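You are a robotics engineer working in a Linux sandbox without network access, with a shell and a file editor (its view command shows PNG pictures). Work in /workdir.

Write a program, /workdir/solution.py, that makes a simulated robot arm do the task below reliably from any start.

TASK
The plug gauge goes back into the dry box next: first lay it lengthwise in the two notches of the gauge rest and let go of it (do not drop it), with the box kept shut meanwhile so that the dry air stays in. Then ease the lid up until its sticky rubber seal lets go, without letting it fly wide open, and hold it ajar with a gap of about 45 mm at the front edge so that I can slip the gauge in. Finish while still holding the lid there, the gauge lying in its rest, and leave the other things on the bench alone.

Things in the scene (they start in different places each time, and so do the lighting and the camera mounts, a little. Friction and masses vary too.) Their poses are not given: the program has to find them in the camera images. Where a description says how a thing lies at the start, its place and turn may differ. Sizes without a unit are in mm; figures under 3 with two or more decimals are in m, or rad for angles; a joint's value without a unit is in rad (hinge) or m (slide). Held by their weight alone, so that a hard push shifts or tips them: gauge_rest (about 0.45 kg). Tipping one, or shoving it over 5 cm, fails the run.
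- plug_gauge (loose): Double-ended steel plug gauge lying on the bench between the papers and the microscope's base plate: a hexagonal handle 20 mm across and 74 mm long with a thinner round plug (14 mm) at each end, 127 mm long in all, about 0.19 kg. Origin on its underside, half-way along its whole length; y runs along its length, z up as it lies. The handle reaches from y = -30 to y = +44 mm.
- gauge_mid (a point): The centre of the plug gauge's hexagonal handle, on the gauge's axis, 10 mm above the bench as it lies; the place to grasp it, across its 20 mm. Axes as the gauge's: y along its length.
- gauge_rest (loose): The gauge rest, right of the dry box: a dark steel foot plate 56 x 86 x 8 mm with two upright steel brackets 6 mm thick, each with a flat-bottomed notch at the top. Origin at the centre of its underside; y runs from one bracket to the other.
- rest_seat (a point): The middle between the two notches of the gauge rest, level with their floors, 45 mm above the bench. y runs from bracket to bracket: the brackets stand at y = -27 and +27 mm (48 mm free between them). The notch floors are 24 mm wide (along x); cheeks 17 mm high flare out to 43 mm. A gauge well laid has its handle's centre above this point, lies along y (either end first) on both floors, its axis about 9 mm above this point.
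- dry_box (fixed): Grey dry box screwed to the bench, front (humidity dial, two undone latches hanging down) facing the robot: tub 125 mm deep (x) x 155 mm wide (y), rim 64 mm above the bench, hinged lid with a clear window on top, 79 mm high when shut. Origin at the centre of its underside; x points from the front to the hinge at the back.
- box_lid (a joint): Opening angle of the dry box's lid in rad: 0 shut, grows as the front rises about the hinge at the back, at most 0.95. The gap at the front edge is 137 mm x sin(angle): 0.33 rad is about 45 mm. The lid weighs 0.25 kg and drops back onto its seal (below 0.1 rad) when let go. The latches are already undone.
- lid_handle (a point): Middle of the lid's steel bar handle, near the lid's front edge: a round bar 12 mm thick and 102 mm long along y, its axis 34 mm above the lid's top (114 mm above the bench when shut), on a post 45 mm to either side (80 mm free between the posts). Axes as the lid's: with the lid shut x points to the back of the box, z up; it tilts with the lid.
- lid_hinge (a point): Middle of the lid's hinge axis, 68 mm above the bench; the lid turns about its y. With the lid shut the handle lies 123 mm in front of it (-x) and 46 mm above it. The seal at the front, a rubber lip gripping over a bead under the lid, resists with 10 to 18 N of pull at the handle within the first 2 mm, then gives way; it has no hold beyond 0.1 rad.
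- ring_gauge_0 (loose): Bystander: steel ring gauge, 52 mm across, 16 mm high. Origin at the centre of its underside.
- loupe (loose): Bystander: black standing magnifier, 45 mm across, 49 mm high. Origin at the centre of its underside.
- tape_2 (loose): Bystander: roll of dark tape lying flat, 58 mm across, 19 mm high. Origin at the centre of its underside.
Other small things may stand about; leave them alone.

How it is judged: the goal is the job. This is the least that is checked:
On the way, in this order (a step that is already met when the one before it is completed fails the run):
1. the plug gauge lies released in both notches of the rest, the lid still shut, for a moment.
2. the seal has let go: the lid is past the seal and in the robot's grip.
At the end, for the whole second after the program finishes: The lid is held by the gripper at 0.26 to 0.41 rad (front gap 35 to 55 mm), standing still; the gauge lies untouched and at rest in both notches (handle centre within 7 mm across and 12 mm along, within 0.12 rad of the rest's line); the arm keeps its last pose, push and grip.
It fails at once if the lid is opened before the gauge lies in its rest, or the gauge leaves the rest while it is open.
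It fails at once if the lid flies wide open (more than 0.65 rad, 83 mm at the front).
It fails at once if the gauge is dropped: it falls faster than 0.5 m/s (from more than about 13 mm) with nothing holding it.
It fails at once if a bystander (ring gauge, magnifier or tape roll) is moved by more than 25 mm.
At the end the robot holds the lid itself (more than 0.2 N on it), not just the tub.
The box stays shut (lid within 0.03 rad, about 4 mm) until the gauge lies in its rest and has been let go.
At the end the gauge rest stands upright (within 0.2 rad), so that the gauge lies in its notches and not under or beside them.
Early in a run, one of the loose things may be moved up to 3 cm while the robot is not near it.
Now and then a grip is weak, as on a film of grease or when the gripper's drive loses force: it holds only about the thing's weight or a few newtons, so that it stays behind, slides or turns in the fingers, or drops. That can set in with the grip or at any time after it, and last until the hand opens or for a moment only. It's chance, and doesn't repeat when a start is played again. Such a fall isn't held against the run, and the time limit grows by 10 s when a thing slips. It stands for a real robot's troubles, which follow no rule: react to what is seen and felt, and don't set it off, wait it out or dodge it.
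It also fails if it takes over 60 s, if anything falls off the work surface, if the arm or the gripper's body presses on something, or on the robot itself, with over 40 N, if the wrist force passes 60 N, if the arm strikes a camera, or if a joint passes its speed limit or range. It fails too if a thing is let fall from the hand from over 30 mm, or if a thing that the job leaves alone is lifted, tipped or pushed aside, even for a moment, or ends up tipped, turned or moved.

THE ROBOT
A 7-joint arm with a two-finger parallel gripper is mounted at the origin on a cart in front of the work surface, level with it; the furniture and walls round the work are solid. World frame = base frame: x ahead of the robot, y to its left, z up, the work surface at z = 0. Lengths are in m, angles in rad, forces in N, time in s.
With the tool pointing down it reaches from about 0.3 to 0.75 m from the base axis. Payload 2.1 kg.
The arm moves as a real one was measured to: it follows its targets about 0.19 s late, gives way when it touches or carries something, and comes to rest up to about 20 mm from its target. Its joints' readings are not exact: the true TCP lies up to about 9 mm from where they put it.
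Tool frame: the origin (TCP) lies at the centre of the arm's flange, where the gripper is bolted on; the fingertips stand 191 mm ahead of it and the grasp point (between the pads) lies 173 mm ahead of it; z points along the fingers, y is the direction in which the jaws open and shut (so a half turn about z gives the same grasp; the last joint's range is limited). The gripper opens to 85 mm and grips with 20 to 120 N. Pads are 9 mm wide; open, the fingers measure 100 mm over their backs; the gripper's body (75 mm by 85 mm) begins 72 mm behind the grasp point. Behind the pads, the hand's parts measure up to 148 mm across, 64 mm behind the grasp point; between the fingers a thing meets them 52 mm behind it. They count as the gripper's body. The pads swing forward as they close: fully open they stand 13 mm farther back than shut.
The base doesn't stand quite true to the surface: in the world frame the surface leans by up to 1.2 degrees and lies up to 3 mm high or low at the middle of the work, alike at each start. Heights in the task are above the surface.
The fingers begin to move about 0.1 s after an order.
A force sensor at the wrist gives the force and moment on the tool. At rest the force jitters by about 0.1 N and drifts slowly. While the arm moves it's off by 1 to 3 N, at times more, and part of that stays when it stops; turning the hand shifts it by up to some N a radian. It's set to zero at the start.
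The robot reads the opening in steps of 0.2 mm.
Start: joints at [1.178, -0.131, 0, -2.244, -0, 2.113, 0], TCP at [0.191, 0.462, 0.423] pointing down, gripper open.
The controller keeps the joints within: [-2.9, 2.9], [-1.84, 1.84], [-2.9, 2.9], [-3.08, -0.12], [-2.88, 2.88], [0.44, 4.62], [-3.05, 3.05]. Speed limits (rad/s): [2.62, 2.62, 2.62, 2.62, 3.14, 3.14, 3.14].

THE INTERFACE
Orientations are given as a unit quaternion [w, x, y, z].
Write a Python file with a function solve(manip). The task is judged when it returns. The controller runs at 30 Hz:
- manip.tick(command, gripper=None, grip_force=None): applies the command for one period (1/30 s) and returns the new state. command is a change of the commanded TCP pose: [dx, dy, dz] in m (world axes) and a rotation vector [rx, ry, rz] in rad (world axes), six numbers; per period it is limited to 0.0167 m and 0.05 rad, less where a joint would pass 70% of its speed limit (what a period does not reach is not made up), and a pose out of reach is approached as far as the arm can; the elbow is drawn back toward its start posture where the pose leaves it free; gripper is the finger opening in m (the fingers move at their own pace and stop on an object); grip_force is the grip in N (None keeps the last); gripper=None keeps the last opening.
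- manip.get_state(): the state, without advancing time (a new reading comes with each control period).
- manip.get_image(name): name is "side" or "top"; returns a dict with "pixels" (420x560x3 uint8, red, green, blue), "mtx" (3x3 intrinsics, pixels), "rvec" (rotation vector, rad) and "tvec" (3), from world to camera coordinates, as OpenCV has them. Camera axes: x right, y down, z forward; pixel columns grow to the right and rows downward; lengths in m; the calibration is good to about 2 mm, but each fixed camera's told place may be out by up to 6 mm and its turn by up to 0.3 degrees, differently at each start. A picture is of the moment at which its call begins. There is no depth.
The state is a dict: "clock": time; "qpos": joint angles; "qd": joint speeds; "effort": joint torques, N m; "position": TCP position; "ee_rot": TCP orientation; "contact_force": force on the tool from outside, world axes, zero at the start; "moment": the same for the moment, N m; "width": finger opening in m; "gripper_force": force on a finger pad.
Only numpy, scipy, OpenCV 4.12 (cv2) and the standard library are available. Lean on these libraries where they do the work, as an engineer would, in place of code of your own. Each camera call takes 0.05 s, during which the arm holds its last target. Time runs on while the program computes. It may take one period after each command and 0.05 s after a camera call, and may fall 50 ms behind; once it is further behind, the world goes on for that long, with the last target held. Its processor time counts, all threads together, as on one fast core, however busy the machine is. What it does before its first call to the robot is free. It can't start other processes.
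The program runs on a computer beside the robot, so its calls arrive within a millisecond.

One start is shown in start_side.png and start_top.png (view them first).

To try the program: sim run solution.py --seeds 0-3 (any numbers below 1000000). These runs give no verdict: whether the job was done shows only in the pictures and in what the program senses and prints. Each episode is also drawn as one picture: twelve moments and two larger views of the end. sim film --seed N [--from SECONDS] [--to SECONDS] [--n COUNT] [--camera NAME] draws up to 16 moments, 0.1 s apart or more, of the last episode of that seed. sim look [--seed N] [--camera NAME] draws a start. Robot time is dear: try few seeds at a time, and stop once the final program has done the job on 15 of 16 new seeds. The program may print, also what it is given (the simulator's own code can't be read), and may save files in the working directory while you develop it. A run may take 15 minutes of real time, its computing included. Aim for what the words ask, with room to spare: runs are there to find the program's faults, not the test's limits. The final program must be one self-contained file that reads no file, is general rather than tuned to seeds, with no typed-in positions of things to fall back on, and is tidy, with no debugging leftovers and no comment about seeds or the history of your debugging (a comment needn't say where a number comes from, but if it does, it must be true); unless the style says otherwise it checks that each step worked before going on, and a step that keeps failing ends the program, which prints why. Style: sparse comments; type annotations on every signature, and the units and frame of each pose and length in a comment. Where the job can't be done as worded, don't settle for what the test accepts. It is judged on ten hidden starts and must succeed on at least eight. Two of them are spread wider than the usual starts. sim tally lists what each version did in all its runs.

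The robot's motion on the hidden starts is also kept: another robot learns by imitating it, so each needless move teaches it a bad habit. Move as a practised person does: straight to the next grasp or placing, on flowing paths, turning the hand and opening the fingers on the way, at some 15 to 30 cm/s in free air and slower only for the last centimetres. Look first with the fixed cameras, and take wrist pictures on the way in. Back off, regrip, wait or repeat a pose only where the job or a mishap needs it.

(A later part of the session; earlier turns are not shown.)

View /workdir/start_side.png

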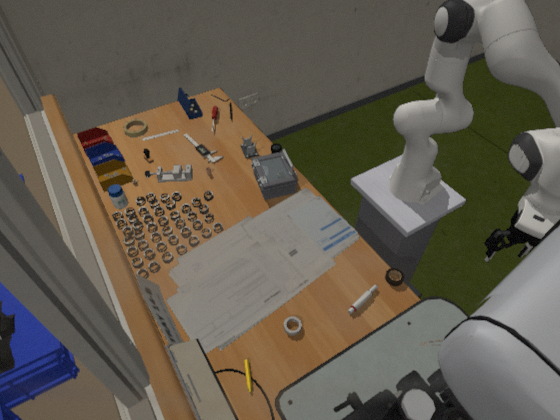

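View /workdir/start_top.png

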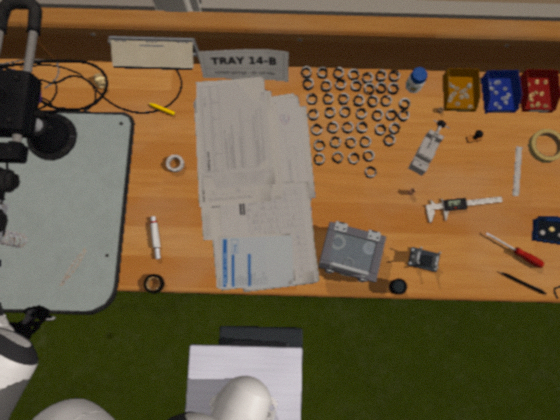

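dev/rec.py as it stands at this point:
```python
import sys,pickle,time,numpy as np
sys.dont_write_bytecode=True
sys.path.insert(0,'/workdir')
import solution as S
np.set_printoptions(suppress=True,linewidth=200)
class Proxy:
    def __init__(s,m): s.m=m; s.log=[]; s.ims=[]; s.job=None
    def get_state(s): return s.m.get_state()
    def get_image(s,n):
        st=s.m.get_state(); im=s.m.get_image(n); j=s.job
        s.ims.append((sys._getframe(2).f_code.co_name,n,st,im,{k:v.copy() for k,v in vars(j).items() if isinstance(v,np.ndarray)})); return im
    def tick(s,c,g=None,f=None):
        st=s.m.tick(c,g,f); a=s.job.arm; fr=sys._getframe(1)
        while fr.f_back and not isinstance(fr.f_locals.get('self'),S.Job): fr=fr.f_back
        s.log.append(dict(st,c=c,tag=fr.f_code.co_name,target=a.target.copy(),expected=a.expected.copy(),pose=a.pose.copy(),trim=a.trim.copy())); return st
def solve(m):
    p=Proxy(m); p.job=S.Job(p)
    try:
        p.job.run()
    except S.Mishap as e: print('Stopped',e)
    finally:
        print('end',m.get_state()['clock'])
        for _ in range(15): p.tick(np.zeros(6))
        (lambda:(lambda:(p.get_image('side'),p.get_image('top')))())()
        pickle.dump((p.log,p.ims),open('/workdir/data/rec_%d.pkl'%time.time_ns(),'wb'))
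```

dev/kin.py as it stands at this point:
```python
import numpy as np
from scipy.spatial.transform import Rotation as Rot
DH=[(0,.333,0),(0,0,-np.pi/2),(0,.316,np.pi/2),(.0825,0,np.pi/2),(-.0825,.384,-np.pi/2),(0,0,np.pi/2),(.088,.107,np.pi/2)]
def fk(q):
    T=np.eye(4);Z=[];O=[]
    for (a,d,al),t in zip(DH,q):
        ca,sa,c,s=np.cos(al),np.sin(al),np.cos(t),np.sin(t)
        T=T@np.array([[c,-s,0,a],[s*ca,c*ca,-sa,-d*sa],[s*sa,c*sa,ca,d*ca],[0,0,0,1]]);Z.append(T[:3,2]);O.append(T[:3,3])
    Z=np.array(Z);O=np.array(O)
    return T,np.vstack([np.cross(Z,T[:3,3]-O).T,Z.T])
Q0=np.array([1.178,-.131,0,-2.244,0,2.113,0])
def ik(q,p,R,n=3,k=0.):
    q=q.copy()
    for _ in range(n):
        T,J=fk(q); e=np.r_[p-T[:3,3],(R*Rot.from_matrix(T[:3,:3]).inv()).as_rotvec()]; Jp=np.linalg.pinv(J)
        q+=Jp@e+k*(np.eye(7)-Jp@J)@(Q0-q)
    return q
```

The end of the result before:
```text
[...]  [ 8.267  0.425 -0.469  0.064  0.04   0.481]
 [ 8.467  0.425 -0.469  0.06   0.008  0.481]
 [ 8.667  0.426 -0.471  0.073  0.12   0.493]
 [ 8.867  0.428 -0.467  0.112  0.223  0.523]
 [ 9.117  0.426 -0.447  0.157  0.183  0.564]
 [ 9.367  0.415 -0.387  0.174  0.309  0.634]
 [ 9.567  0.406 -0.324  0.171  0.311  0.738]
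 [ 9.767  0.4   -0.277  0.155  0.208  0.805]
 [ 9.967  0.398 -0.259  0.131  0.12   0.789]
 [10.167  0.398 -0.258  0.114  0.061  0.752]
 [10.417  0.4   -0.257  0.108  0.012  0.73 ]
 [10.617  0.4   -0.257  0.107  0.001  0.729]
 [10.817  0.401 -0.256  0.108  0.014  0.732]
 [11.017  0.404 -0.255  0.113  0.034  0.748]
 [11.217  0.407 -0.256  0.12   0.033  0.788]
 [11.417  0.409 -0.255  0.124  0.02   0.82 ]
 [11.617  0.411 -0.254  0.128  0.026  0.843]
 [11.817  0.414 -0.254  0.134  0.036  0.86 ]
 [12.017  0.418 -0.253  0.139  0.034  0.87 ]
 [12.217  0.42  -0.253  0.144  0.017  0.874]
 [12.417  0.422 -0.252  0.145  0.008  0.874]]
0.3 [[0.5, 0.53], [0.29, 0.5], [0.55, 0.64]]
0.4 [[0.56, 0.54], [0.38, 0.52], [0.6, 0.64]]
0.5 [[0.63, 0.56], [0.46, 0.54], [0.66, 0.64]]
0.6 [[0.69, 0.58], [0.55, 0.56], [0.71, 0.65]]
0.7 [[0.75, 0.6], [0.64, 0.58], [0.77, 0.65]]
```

```bash
cd /workdir; time sim run dev/rec.py --seeds 0-1
cat > dev/tr.py <<'E'
import sys,glob,pickle,numpy as np
np.set_printoptions(precision=1,suppress=True,linewidth=220,floatmode='fixed')
log,ims=pickle.load(open(sorted(glob.glob('/workdir/data/rec_*'))[int(sys.argv[1])],'rb'))
a,b,k=float(sys.argv[2]),float(sys.argv[3]),int(sys.argv[4])
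f=lambda v:' '.join('%.0f'%x for x in v)
for l in log[::k]:
    if a<=l['clock']<=b: print('%.2f'%l['clock'],l['tag'][:8],f(l['pose'][:5]*1e3),'|e',f((l['pose']-l['expected'])*1e3),'|t',f(l['trim'][:3]*1e3),'|f',l['contact_force'],'%.1f %.0f'%(l['width']*1e3,l['gripper_force']))
E
python3 dev/tr.py 0 0 60 4
```

```text
seed 0: ran (10.16 s, 1.62 s of it while the program computed)
  peaks (forces smoothed over 0.04 s; joint_speed as a share of its limit): {'wrist_N': 30.24, 'joint_speed': 0.33}
  printed:
    survey 1.45 [ 0.4519 -0.363   0.     -0.2459  0.      0.    ] [ 0.4527 -0.5369  0.      0.2131  0.      0.    ] [0.5052 0.2133 0.01   4.5742 0.     0.    ] [-0.0014  0.0093  0.      0.      0.      0.    ]
    3.8167 the hand ran into something
    again 5.9833 [0.5145 0.2263 0.01   4.5705 0.     0.    ] [ 0.4526 -0.5377  0.      0.212   0.      0.    ]
    8.225 the hand ran into something
    Stopped the hand ran into something
    end 8.2583
seed 1: ran (11.43 s, 1.53 s of it while the program computed)
  peaks (forces smoothed over 0.04 s; joint_speed as a share of its limit): {'wrist_N': 19.46, 'joint_speed': 0.27}
  printed:
    survey 1.45 [ 0.4304 -0.2497  0.      0.2273  0.      0.    ] [ 0.4033 -0.4715  0.     -0.0811  0.      0.    ] [0.5327 0.2169 0.01   0.3639 0.     0.    ] [ 0.0033 -0.0099  0.      0.      0.      0.    ]
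    touch 4.4917 [ 0.5294  0.2189  0.0209  0.3641  0.0041 -0.011 ] 0.0068918037527413 [ 0.00130371  0.00394009 -0.0041353  -0.00000809 -0.00413539  0.01103329]
    closed 5.125 [ 0.5338  0.2258  0.0252  0.3549 -0.0042  0.0054] 0.016006000000000003
    hand 6.125 [ 0.523  0.119  0.127  0.271  0.013 -0.004] [ 0.0062 -0.0007  0.0069  0.      0.      0.    ] 0.7432009221727027
    held [ 0.0002 -0.0096 -0.0226] 1.902 0.69 [0.47 0.46 0.42 0.35 0.18 0.14 0.1  0.   0.   0.16 0.35 0.46 0.46 0.38 0.24 0.36 0.35 0.41 0.48 0.56 0.61]
    rest 6.8667 [-0.  0.  0. -0.  0.  0.]
    hand 8.4333 [ 0.394 -0.454  0.154 -0.098 -0.001 -0.001] [0.0054 0.0022 0.0069 0.     0.     0.    ] 0.7622356698485574
    hand 8.6167 [ 0.398 -0.453  0.115 -0.092  0.015  0.005] [0.0054 0.0022 0.0069 0.     0.     0.    ] 0.7693729185318869
    9.5 the hand ran into something
    Stopped the hand ran into something
    end 9.5333
seed 0 drawn, picture: /workdir/pics/film_35_0.png
seed 1 drawn, picture: /workdir/pics/film_35_1.png
2 run
1.48 pick 191 461 248 2749 0 |e 0 0 0 0 0 0 |t 0 0 0 |f [-0.1 -0.1  0.1] 85.5 0
1.62 pick 191 461 248 2748 -0 |e -0 0 0 2 -0 0 |t 0 -0 -0 |f [-0.6  0.4 -0.1] 77.0 0
1.75 pick 196 459 247 2736 -1 |e 0 2 1 8 -1 -2 |t 0 -0 -0 |f [-0.5  1.2 -0.2] 56.9 0
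1.88 pick 207 454 243 2695 -3 |e -0 5 1 13 -3 -3 |t 0 -1 -0 |f [-0.2  0.6  0.1] 54.1 0
2.02 pick 227 440 235 2614 -6 |e 0 8 0 15 -6 -1 |t 0 -1 -0 |f [0.4 0.3 0.4] 54.1 0
2.15 pick 256 418 224 2506 -6 |e 3 7 -1 15 -6 1 |t 0 -2 -0 |f [ 0.7  0.7 -0.7] 54.1 0
2.28 pick 286 393 214 2390 -6 |e 5 4 -1 17 -6 1 |t -0 -2 -0 |f [3.6 0.5 0.6] 54.1 0
2.42 pick 313 366 204 2272 -6 |e 3 1 -1 20 -6 3 |t -0 -2 -0 |f [ 3.3 -1.1  0.1] 54.1 0
2.60 pick 338 341 194 2155 -5 |e -1 -2 -1 22 -5 5 |t -0 -2 -0 |f [ 3.3 -3.5 -0.3] 54.1 0
2.73 pick 370 311 180 2013 -3 |e -4 -3 -2 31 -3 5 |t -0 -2 -0 |f [ 4.1 -1.0 -1.9] 54.1 0
2.87 pick 397 291 172 1888 -5 |e -7 -0 2 26 -5 -8 |t 0 -2 -0 |f [ 4.4 -3.9  0.7] 54.1 0
3.00 pick 426 266 164 1759 -10 |e -5 -2 5 16 -10 -12 |t 0 -2 -0 |f [ 4.0 -6.4  1.2] 54.1 0
3.18 pick 454 242 152 1640 -13 |e -5 -4 8 11 -13 -13 |t 0 -2 -1 |f [ 5.7 -6.3 -0.1] 54.1 0
3.32 pick 484 216 129 1519 -10 |e -3 -7 9 7 -10 -11 |t 1 -1 -1 |f [ 6.8 -7.6  1.2] 54.1 0
3.45 pick 496 206 104 1465 -8 |e -4 -7 11 6 -8 -10 |t 1 -1 -2 |f [ 5.7 -6.9  2.1] 54.1 0
3.58 pick 498 200 67 1439 5 |e -8 -8 3 5 5 -4 |t 1 -0 -2 |f [ 5.5 -6.6 -0.7] 54.1 0
3.72 pick 496 200 35 1433 17 |e -11 -7 -6 5 17 2 |t 2 1 -2 |f [ 4.8 -6.4 -1.4] 54.1 0
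3.85 look_aga 496 202 21 1434 21 |e 0 0 0 0 0 0 |t 5 2 -0 |f [ 5.4 -6.7  1.1] 54.1 0
3.98 look_aga 501 202 24 1430 14 |e 5 1 1 -4 -7 -6 |t 3 2 -1 |f [ 5.6 -6.3  0.1] 54.1 0
4.12 look_aga 500 201 23 1433 21 |e 3 -0 -5 -1 -0 -2 |t 2 2 -0 |f [ 5.7 -6.7 -0.7] 54.1 0
4.25 look_aga 497 200 27 1435 33 |e 1 -1 -16 1 12 6 |t 2 2 2 |f [ 5.5 -6.9 -1.4] 54.1 0
4.38 look_aga 495 200 47 1438 37 |e 3 4 -22 4 17 11 |t 1 2 3 |f [ 3.8 -4.5 -1.9] 54.1 0
4.52 look_aga 495 196 83 1439 35 |e 8 9 -18 5 15 13 |t 1 1 4 |f [ 6.2 -4.7 -1.3] 54.1 0
4.65 look_aga 490 182 123 1437 31 |e 13 10 -10 3 13 11 |t 1 1 5 |f [ 6.9 -5.4 -0.1] 54.1 0
4.78 look_aga 479 157 158 1424 30 |e 16 5 -5 -10 14 9 |t -0 0 5 |f [ 5.3 -6.8  0.1] 54.1 0
4.92 look_aga 463 129 183 1414 29 |e 15 2 -3 -20 15 12 |t -1 0 5 |f [ 6.2 -6.1  0.7] 54.1 0
5.05 look_aga 443 101 202 1412 26 |e 13 1 -3 -22 15 16 |t -1 0 6 |f [ 5.4 -6.5 -0.4] 54.1 0
5.18 look_aga 422 72 216 1412 22 |e 12 1 -2 -22 15 20 |t -2 0 6 |f [ 5.4 -8.0 -0.9] 54.1 0
5.32 look_aga 400 42 227 1413 17 |e 10 0 -1 -21 13 23 |t -2 0 6 |f [ 5.8 -6.7 -1.4] 54.1 0
5.45 look_aga 381 16 236 1413 8 |e 6 -1 0 -21 5 23 |t -3 0 6 |f [ 4.6 -7.1  0.5] 54.1 0
5.58 look_aga 366 0 241 1414 -4 |e 2 -1 1 -20 -5 17 |t -3 0 6 |f [ 4.4 -7.0  0.7] 54.1 0
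5.72 look_aga 358 -5 242 1417 -14 |e -1 1 2 -16 -14 11 |t -3 0 5 |f [ 5.4 -7.1  0.2] 54.1 0
5.85 look_aga 355 -6 241 1424 -12 |e -4 1 1 -10 -12 10 |t -2 -0 5 |f [ 5.4 -6.2 -0.2] 54.1 0
5.98 look_aga 353 -5 240 1431 -3 |e -6 1 -0 -2 -3 10 |t -0 -1 5 |f [ 5.5 -5.8  0.1] 54.1 0
6.42 pick 353 -7 241 1439 10 |e -6 -2 1 5 10 6 |t 2 -0 4 |f [ 4.7 -6.4 -0.8] 54.1 0
6.55 pick 359 -2 242 1441 2 |e -3 -1 4 8 2 -11 |t 4 0 4 |f [ 4.1 -7.4  0.2] 54.1 0
6.68 pick 369 9 242 1444 -16 |e 0 1 8 11 -16 -36 |t 4 0 2 |f [ 6.2 -6.8  1.3] 54.1 0
6.82 pick 380 24 237 1444 -21 |e -1 -2 10 10 -21 -45 |t 4 0 1 |f [ 5.1 -7.5  0.4] 54.1 0
7.08 pick 412 71 214 1442 -13 |e -0 -1 8 10 -13 -40 |t 4 0 1 |f [ 6.0 -4.5  0.7] 54.1 0
7.21 pick 424 86 203 1443 -5 |e -4 -8 7 12 -5 -28 |t 5 1 0 |f [ 4.1 -7.6  0.6] 54.1 0
7.34 pick 443 112 194 1439 -8 |e -5 -11 11 8 -8 -35 |t 5 1 -0 |f [ 7.0 -7.2  1.1] 54.1 0
7.47 pick 464 145 180 1440 -6 |e -4 -7 13 9 -6 -34 |t 5 2 -1 |f [ 4.8 -5.0  0.8] 54.1 0
7.66 pick 490 186 153 1441 -3 |e -3 -2 10 11 -3 -28 |t 5 2 -1 |f [ 5.3 -5.2  0.0] 54.1 0
7.79 pick 503 205 131 1441 -2 |e -2 -1 10 12 -2 -20 |t 5 2 -2 |f [ 6.0 -4.8  1.7] 54.1 0
7.92 pick 511 216 100 1443 -1 |e -2 -0 9 14 -1 -13 |t 5 2 -2 |f [ 5.4 -3.5  2.2] 54.1 0
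8.06 pick 510 220 60 1444 5 |e -6 -2 -1 16 5 1 |t 6 2 -3 |f [ 5.4 -5.2 -1.7] 54.1 0
8.19 pick 508 220 29 1444 9 |e -8 -2 -10 15 9 11 |t 7 2 -2 |f [ 5.1 -5.4 -1.2] 54.1 0
8.32 <module> 509 220 22 1444 10 |e 0 0 0 0 0 0 |t 7 2 -1 |f [ 6.0 -6.8  0.9] 54.1 0
8.46 <module> 509 220 22 1444 10 |e 0 0 0 0 0 0 |t 7 2 -1 |f [ 5.1 -6.0  0.1] 54.1 0
8.59 <module> 509 220 22 1444 10 |e 0 0 0 0 0 0 |t 7 2 -1 |f [ 4.7 -6.5  1.8] 54.1 1
8.72 <module> 509 220 22 1444 10 |e 0 0 0 0 0 0 |t 7 2 -1 |f [ 4.6 -6.6  2.1] 54.1 1

real	0m45.494s
user	0m0.029s
sys	0m0.016s
```

```bash
cd /workdir/dev; python3 tr.py 1 3.2 60 2 | awk '$1<5.5 || $1>8'; cat > k.py <<'E'
import glob,pickle
from kin import *
from scipy.signal import savgol_filter
np.set_printoptions(precision=1,suppress=True,linewidth=220)
D=[]
for f in sorted(glob.glob('../data/rec_*')):
    log,_=pickle.load(open(f,'rb'))
    T=fk(Q0)[0];p=T[:3,3].copy();R=Rot.from_matrix(T[:3,:3]);P=[];RR=[]
    for l in log: p=p+l['c'][:3];R=Rot.from_rotvec(l['c'][3:])*R;P.append(p);RR.append(R)
    for i in range(6,len(log)-16):
        if log[i+1]['clock']-log[i-4]['clock']>.17: continue
        l=log[i];q=l['qpos'];J=fk(q)[1]
        if l['pose'][2]<.04 or (l['pose'][1]<-.3 and l['pose'][2]<.09):continue
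        D.append((q,l['qd'],(log[i+1]['qd']-log[i-1]['qd'])*15,l['effort'],J,[np.r_[P[i-k]-l['position'],(RR[i-k]*Rot.from_quat(l['ee_rot'],scalar_first=True).inv()).as_rotvec()] for k in range(5)]))
q,qd,qdd,ef,J,E=[np.array(x) for x in zip(*D)];print(len(q))
for k in range(5):
  dq=np.einsum('nij,nj->ni',np.linalg.pinv(J),E[:,k]);V=np.einsum('nij,nj->ni',J,qd)
  for j in(0,6):
    A=np.c_[dq[:,j],qd[:,j],(J[:,:3,j]*E[:,k,:3]).sum(1),(J[:,3:,j]*E[:,k,3:]).sum(1),(J[:,:3,j]*V[:,:3]).sum(1),(J[:,3:,j]*V[:,3:]).sum(1),np.ones(len(q))]
    x=np.linalg.lstsq(A,ef[:,j],rcond=None)[0];print(k,j+1,x,'%.3f %.3f'%(np.std(A@x-ef[:,j]),np.std(ef[:,j])))
E
python3 k.py
```

```text
3.24 pick 403 310 179 1239 -9 |e -12 5 6 62 -9 -7 |t 1 -1 -0 |f [-7.3  2.7 -1.2] 54.1 0
3.31 pick 414 301 176 1150 -11 |e -13 5 7 56 -11 -6 |t 1 -1 -1 |f [-7.6  2.9 -0.1] 54.1 0
3.38 pick 428 291 171 1057 -12 |e -11 3 8 47 -12 -4 |t 1 -1 -1 |f [-7.5  1.2 -0.6] 54.1 0
3.44 pick 442 279 166 961 -12 |e -9 0 7 34 -12 -3 |t 1 -1 -1 |f [-6.1  1.3  2.4] 54.1 0
3.51 pick 456 268 160 866 -12 |e -7 -2 7 24 -12 -1 |t 1 -1 -1 |f [-8.6  2.1  0.9] 54.1 0
3.58 pick 469 258 154 777 -11 |e -5 -5 6 17 -11 -1 |t 1 -1 -1 |f [-7.5  2.4 -1.2] 54.1 0
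3.69 pick 490 242 141 632 -9 |e -3 -7 5 3 -9 0 |t 2 -1 -1 |f [-7.3  2.1 -1.1] 54.1 0
3.76 pick 500 235 134 572 -7 |e -2 -8 5 8 -7 -1 |t 2 -1 -1 |f [-6.1  3.9 -0.0] 54.1 0
3.83 pick 508 230 126 514 -7 |e -3 -6 7 10 -7 -0 |t 2 -0 -2 |f [-6.6  3.6  0.8] 54.1 0
3.89 pick 515 226 116 456 -9 |e -3 -5 10 2 -9 1 |t 2 -0 -2 |f [-7.0  3.9  1.4] 54.1 0
3.96 pick 521 222 103 412 -7 |e -3 -6 10 -2 -7 1 |t 2 -0 -2 |f [-7.2  4.0 -1.1] 54.1 0
4.03 pick 523 217 85 387 -1 |e -5 -8 7 0 -1 -1 |t 2 0 -2 |f [-8.1  4.4 -0.3] 54.1 0
4.09 pick 523 215 66 377 6 |e -7 -9 2 8 6 -5 |t 2 1 -2 |f [-6.6  4.0 -0.9] 54.1 0
4.16 pick 522 214 48 373 12 |e -9 -9 -3 12 12 -10 |t 3 1 -2 |f [-6.4  4.4 -0.4] 54.1 0
4.22 pick 526 215 37 371 2 |e -6 -7 -4 15 2 -13 |t 3 1 -2 |f [-4.2  4.4  2.4] 54.1 1
4.29 pick 531 218 35 370 -8 |e -1 -4 1 13 -8 -14 |t 3 2 -2 |f [-5.4  5.1  1.5] 54.1 1
4.36 pick 531 218 31 368 -3 |e -1 -4 3 10 -3 -13 |t 3 2 -2 |f [-5.9  4.4  1.2] 54.1 0
4.42 pick 529 218 26 367 4 |e -2 -4 1 7 4 -12 |t 4 3 -3 |f [-6.3  4.0  1.3] 54.1 0
4.49 pick 529 219 21 365 6 |e -2 -4 -0 4 6 -12 |t 4 4 -3 |f [-18.8  -1.4  19.5] 54.1 9
4.56 pick 529 219 21 363 5 |e -2 -4 0 -1 5 -10 |t 4 4 -3 |f [-10.3   1.8  10.7] 54.1 6
4.62 pick 530 219 21 361 5 |e -1 -4 -0 -3 5 -7 |t 5 5 -3 |f [-13.0   0.9   7.5] 54.1 4
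4.69 pick 530 219 21 360 4 |e -1 -4 -1 -5 4 -5 |t 5 6 -3 |f [-6.8  3.8 -0.2] 54.1 0
4.76 pick 530 220 22 358 3 |e -0 -3 -2 -6 3 -3 |t 5 6 -3 |f [-6.7  4.0  0.3] 54.1 0
4.83 pick 530 221 22 357 3 |e -1 -2 -3 -7 3 -2 |t 5 6 -3 |f [-4.4  2.3  4.0] 50.4 5
4.89 pick 531 223 23 357 -0 |e 0 -0 -3 -8 -0 -0 |t 5 6 -3 |f [-5.3  4.8  0.6] 40.6 1
4.96 pick 533 224 24 356 -3 |e 2 1 -3 -8 -3 1 |t 5 6 -3 |f [-6.4  3.7  3.8] 30.7 2
5.03 pick 534 225 25 356 -5 |e 3 2 -2 -8 -5 3 |t 5 6 -3 |f [-5.9  4.3  2.0] 20.7 1
5.09 pick 534 226 25 355 -5 |e 3 3 -2 -9 -5 4 |t 5 6 -3 |f [-7.0  3.2  7.1] 16.0 52
5.16 carry 534 226 25 355 -4 |e 3 3 -2 -9 -4 5 |t 5 6 2 |f [-7.7  3.6  6.4] 16.0 52
5.22 carry 534 226 25 355 -4 |e 3 3 -2 -9 -4 6 |t 4 6 3 |f [-6.7  4.6  2.4] 16.0 51
5.29 carry 534 226 25 355 -4 |e 3 3 -3 -9 -4 5 |t 4 5 3 |f [-5.9  5.1  0.4] 16.0 50
5.36 carry 534 226 25 355 -3 |e 3 3 -4 -9 -3 3 |t 3 5 4 |f [-6.0  4.6 -1.4] 16.0 50
5.42 carry 533 225 26 354 2 |e 2 3 -8 -10 2 1 |t 3 4 5 |f [-7.1  4.3 -3.6] 16.0 50
5.49 carry 531 224 27 354 10 |e 0 2 -13 -10 10 -1 |t 3 4 6 |f [-6.8  4.7 -3.8] 16.0 50
8.07 carry 405 -382 185 -62 -9 |e -9 10 7 -22 -9 6 |t 2 -1 10 |f [-7.9  8.3 -2.2] 16.0 50
8.13 carry 402 -400 184 -73 -9 |e -9 9 8 -22 -9 4 |t 2 -1 10 |f [-5.8  5.9 -1.9] 16.0 50
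8.20 carry 399 -418 181 -83 -11 |e -9 6 9 -23 -11 -0 |t 2 -1 9 |f [-6.5  7.0 -2.7] 16.0 50
8.27 carry 397 -433 178 -92 -12 |e -9 3 10 -23 -12 -4 |t 3 -1 9 |f [-7.2  5.0 -1.5] 16.0 50
8.33 carry 395 -445 173 -97 -10 |e -9 0 12 -23 -10 -5 |t 3 -1 8 |f [-7.4  4.2 -0.5] 16.0 50
8.40 carry 394 -452 166 -99 -6 |e -9 -0 12 -20 -6 -5 |t 4 -1 8 |f [-5.9  4.6  0.1] 16.0 50
8.52 carry 394 -454 154 -98 -1 |e -8 1 11 -17 -1 -1 |t 4 -1 7 |f [-7.1  6.2 -1.8] 16.0 50
8.58 carry 397 -454 129 -94 8 |e -5 5 5 -12 8 4 |t 4 -2 7 |f [-5.9  7.2 -3.2] 16.0 50
8.70 carry 398 -453 115 -92 15 |e -3 6 1 -10 15 5 |t 5 -2 7 |f [-6.0  6.4 -4.3] 16.0 50
8.77 carry 402 -453 95 -89 16 |e -1 5 -4 -7 16 1 |t 5 -2 7 |f [-5.7  6.3 -3.6] 16.0 50
8.83 carry 404 -454 89 -88 16 |e -0 4 -4 -6 16 -1 |t 5 -3 7 |f [-5.9  6.1 -2.9] 16.0 50
8.90 carry 405 -455 85 -87 14 |e 0 3 -3 -6 14 -3 |t 5 -3 8 |f [-6.5  6.1 -3.2] 16.0 50
8.97 carry 407 -456 83 -87 11 |e 1 2 -1 -6 11 -4 |t 5 -4 8 |f [-6.3  6.1 -2.5] 16.0 50
9.03 carry 408 -458 83 -87 7 |e 1 1 2 -6 7 -4 |t 4 -4 8 |f [-6.0  5.9 -2.4] 16.0 50
9.10 carry 409 -459 83 -87 2 |e 2 -0 4 -6 2 -3 |t 4 -4 7 |f [-6.3  6.0 -2.0] 16.0 50
9.17 carry 410 -460 82 -87 -1 |e 2 -1 5 -5 -1 -2 |t 4 -4 6 |f [-6.3  6.0 -1.8] 16.0 50
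9.23 carry 410 -461 81 -86 -4 |e 1 -1 6 -5 -4 -1 |t 3 -3 5 |f [-6.1  6.4 -1.5] 16.0 50
9.30 carry 410 -461 79 -86 -6 |e 1 -2 6 -5 -6 0 |t 3 -3 4 |f [-6.0  6.7 -1.7] 16.0 50
9.37 carry 410 -461 76 -86 -8 |e 1 -1 5 -5 -8 2 |t 3 -3 3 |f [-6.4  5.7 -1.8] 16.0 50
9.43 carry 410 -461 72 -86 -8 |e 1 -1 4 -5 -8 3 |t 3 -3 2 |f [-7.6  6.6 -0.6] 16.0 50
9.50 carry 410 -461 69 -86 -7 |e 1 -1 2 -5 -7 6 |t 3 -3 2 |f [-12.5  13.4  31.2] 16.0 54
9.57 <module> 411 -461 67 -87 -9 |e 0 0 0 0 0 0 |t 3 -2 -3 |f [-9.1  7.9  8.0] 16.0 51
9.63 <module> 411 -461 67 -87 -9 |e 0 0 0 0 0 0 |t 3 -2 -3 |f [-8.3  7.7  4.3] 16.0 50
9.70 <module> 411 -461 67 -87 -9 |e 0 0 0 0 0 0 |t 3 -2 -3 |f [-8.4  7.9  5.1] 16.0 50
9.77 <module> 411 -461 67 -87 -9 |e 0 0 0 0 0 0 |t 3 -2 -3 |f [-8.4  7.9  5.0] 16.0 50
9.83 <module> 411 -461 67 -87 -9 |e 0 0 0 0 0 0 |t 3 -2 -3 |f [-8.6  7.9  5.1] 16.0 50
9.90 <module> 411 -461 67 -87 -9 |e 0 0 0 0 0 0 |t 3 -2 -3 |f [-8.8  7.8  5.1] 16.0 50
9.97 <module> 411 -461 67 -87 -9 |e 0 0 0 0 0 0 |t 3 -2 -3 |f [-8.9  7.9  5.1] 16.0 50
10.03 <module> 411 -461 67 -87 -9 |e 0 0 0 0 0 0 |t 3 -2 -3 |f [-8.7  7.9  5.4] 16.0 50
259
0 1 [ 10.4  -3.4 241.   -5.1 -35.4   1.   -1.2] 0.473 1.296
0 7 [ 4.  -0.  -0.   7.9  0.  -1.8  0. ] 0.217 0.500
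1 1 [ 13.1  -3.3 302.3   0.2 -37.3  -0.2  -1.2] 0.390 1.296
1 7 [ 5.2 -0.5  0.  13.5  0.  -2.4 -0. ] 0.164 0.500
2 1 [ 19.   -2.9 405.4  10.5 -40.8  -1.8  -1.2] 0.264 1.296
2 7 [ 6.6 -0.8  0.  18.9  0.  -2.6 -0. ] 0.081 0.500
3 1 [ 29.9  -3.7 567.3  14.2 -41.9  -1.7  -1.3] 0.292 1.296
3 7 [ 7.2 -0.6  0.  18.3  0.  -1.9 -0. ] 0.083 0.500
4 1 [ 21.   -6.8 546.6  -4.  -15.    0.5  -1.6] 0.750 1.296
4 7 [ 7.3 -0.1  0.  14.   0.  -1.1 -0. ] 0.144 0.500
```

```bash
cd /workdir/dev; cat >> kin.py <<'E'
MS=[4.970684,0.646926,3.228604,3.587895,1.225946,1.666555,0.735522,1.2]
CM=np.array([(.003875,.002081,-.04762),(-.003141,-.02872,.003495),(.027518,.039252,-.066502),(-.05317,.104419,.027454),(-.011953,.041065,-.038437),(.060149,-.014117,-.010517),(.010517,-.004252,.061597-.107),(0,0,.07)])
IN=[(.7,.7,.009),(.008,.028,.026),(.037,.036,.011),(.026,.02,.028),(.036,.029,.009),(.002,.004,.005),(.0125,.01,.005),(.003,.003,.002)]
def mass(q):
    T=np.eye(4);Ts=[]
    for (a,d,al),t in zip(DH,q):
        ca,sa,c,s=np.cos(al),np.sin(al),np.cos(t),np.sin(t)
        T=T@np.array([[c,-s,0,a],[s*ca,c*ca,-sa,-d*sa],[s*sa,c*sa,ca,d*ca],[0,0,0,1]]);Ts.append(T)
    Z=np.array([T[:3,2] for T in Ts]);O=np.array([T[:3,3] for T in Ts]);M=np.zeros((7,7))
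    for i in range(8):
        k=min(i,6);T=Ts[k];c=T[:3,:3]@CM[i]+T[:3,3];m=(np.arange(7)<=k)[:,None]
        Jv=(np.cross(Z,c-O)*m).T;Jw=T[:3,:3].T@(Z*m).T
        M+=MS[i]*Jv.T@Jv+Jw.T@np.diag(IN[i])@Jw
    return M
E
cat > k.py <<'E'
import glob,pickle
from kin import *
from scipy.optimize import least_squares
np.set_printoptions(precision=3,suppress=True,linewidth=220)
runs=[]
for f in sorted(glob.glob('../data/r[ue][nc]_*')):
    log,_=pickle.load(open(f,'rb'))
    T=fk(Q0)[0];p=T[:3,3].copy();R=Rot.from_matrix(T[:3,:3]);C=[]
    for l in log:
        if 'c' in l: p=p+l['c'][:3];R=Rot.from_rotvec(l['c'][3:])*R
        else:
            R=Rot.from_rotvec(l['b'][3:])*Rot.from_euler('z',l['ref'][3])*Rot.from_euler('x',np.pi); p=l['ref'][:3]+l['b'][:3]-R.apply([0,0,.173])+[0,0,.002]
        C.append((p,R))
    runs.append((log,C))
def cmds(k):
    o=[]
    for log,C in runs:
        q=Q0.copy();Q=[]
        for p,R in C: q=ik(ik(q,p,R,1,k),p,R,1);Q.append(q)
        o.append(np.array(Q))
    return o
best=None
for k in(0,.01,.02,.03,.05,.1):
    QC=cmds(k);e=np.concatenate([Q[:-6,2]-np.array([l['qpos'][2] for l in log[6:]]) for Q,(log,C) in zip(QC,runs)]);print(k,e.std())
    if best is None or e.std()<best[0]:best=(e.std(),QC)
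QC=best[1];D=[]
for Q,(log,C) in zip(QC,runs):
    t=np.array([l['clock'] for l in log]);tt=np.arange(t[0]-.5,t[-1],1/240);Z=Q[np.clip(np.searchsorted(t-1/30,tt,side='right')-1,0,None)]
    Z=np.array([np.convolve(z,np.ones(8)/8,'same') for z in Z.T])
    for i in range(3,len(log)-16):
        l=log[i];q=l['qpos'];T,J=fk(q);p=T[:3,3]+.173*T[:3,2]
        if p[2]<.04 or (p[1]<-.3 and p[2]<.075) or l['tag'] in('boxclose','pull','hold') or t[i+1]-t[i-1]>.07:continue
        D.append((l['qd'],(log[i+1]['qd']-log[i-1]['qd'])*15,J,mass(q),[[np.interp(t[i]-d,tt,z) for z in Z]-q for d in(.04,.06,.08,.1)],.012<l['width']<.021))
qd,qdd,J,M,DQ,load=[np.array(x) for x in zip(*D)];print(len(qd))
Kq=np.array([40,30,50,25,35,25,10.]);Dq=np.array([4,6,5,5,3,2,1.]);Kx=np.array([750]*3+[15]*3);Dx=np.array([37]*3+[2]*3)
JKJ=lambda k:np.einsum('nai,a,naj->nij',J,k,J);mv=lambda A,x:np.einsum('nij,nj->ni',A,x)
for di in range(4):
    def f(p):
        K=np.diag(Kq*p[0])+JKJ(Kx*np.repeat(p[1:3],3));Dm=np.diag(Dq*p[3:10])+JKJ(Dx*p[10])
        tau=mv(Dm,qd)+mv(M,qdd)+p[11]*qdd+p[12:19]*np.tanh(qd/.01)+p[19:26]+load[:,None]*2.1*J[:,2]
        return (mv(K,DQ[:,di])-tau)[abs(qd)>.015]
    p0=np.r_[np.ones(11),.1,np.ones(7)*.5,np.zeros(7)]
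    r=least_squares(lambda p:np.r_[f(p),.5*(p-p0)],p0,loss='soft_l1',f_scale=.3);p=r.x;print(di,'%.3f'%np.std(f(p)),p[:3],p[3:11],p[11],p[12:19],p[19:])
E
python3 k.py
```

```text
0 0.33226439995458434
0.01 0.31627619310119587
0.02 0.32244800586719985
0.03 0.3248263208220332
0.05 0.32670609623876784
0.1 0.32828703957567834
847
0 0.715 [ 0.003  0.012 -0.135] [ 0.559  0.095 -0.034  0.005 -0.102 -0.177 -0.124 -0.079] -0.470878758376243 [ 0.014  0.045  0.084 -0.154 -0.011  0.057 -0.042] [ 0.211  0.412 -0.147 -0.341 -0.041  0.014 -0.057]
1 0.716 [ 0.003  0.009 -0.15 ] [ 0.554  0.086 -0.059  0.015 -0.113 -0.197 -0.096 -0.086] -0.47759810508505146 [-0.     0.036  0.094 -0.167 -0.007  0.067 -0.049] [ 0.215  0.41  -0.141 -0.335 -0.038  0.02  -0.051]
2 0.716 [ 0.003  0.005 -0.164] [ 0.55   0.078 -0.083  0.022 -0.12  -0.216 -0.063 -0.09 ] -0.4827795951119627 [-0.013  0.028  0.103 -0.179 -0.003  0.076 -0.056] [ 0.219  0.407 -0.136 -0.329 -0.034  0.025 -0.045]
3 0.717 [ 0.003  0.002 -0.178] [ 0.546  0.072 -0.107  0.026 -0.124 -0.234 -0.025 -0.091] -0.48693894077939787 [-0.027  0.018  0.112 -0.19  -0.     0.085 -0.063] [ 0.224  0.403 -0.131 -0.323 -0.03   0.029 -0.037]
```

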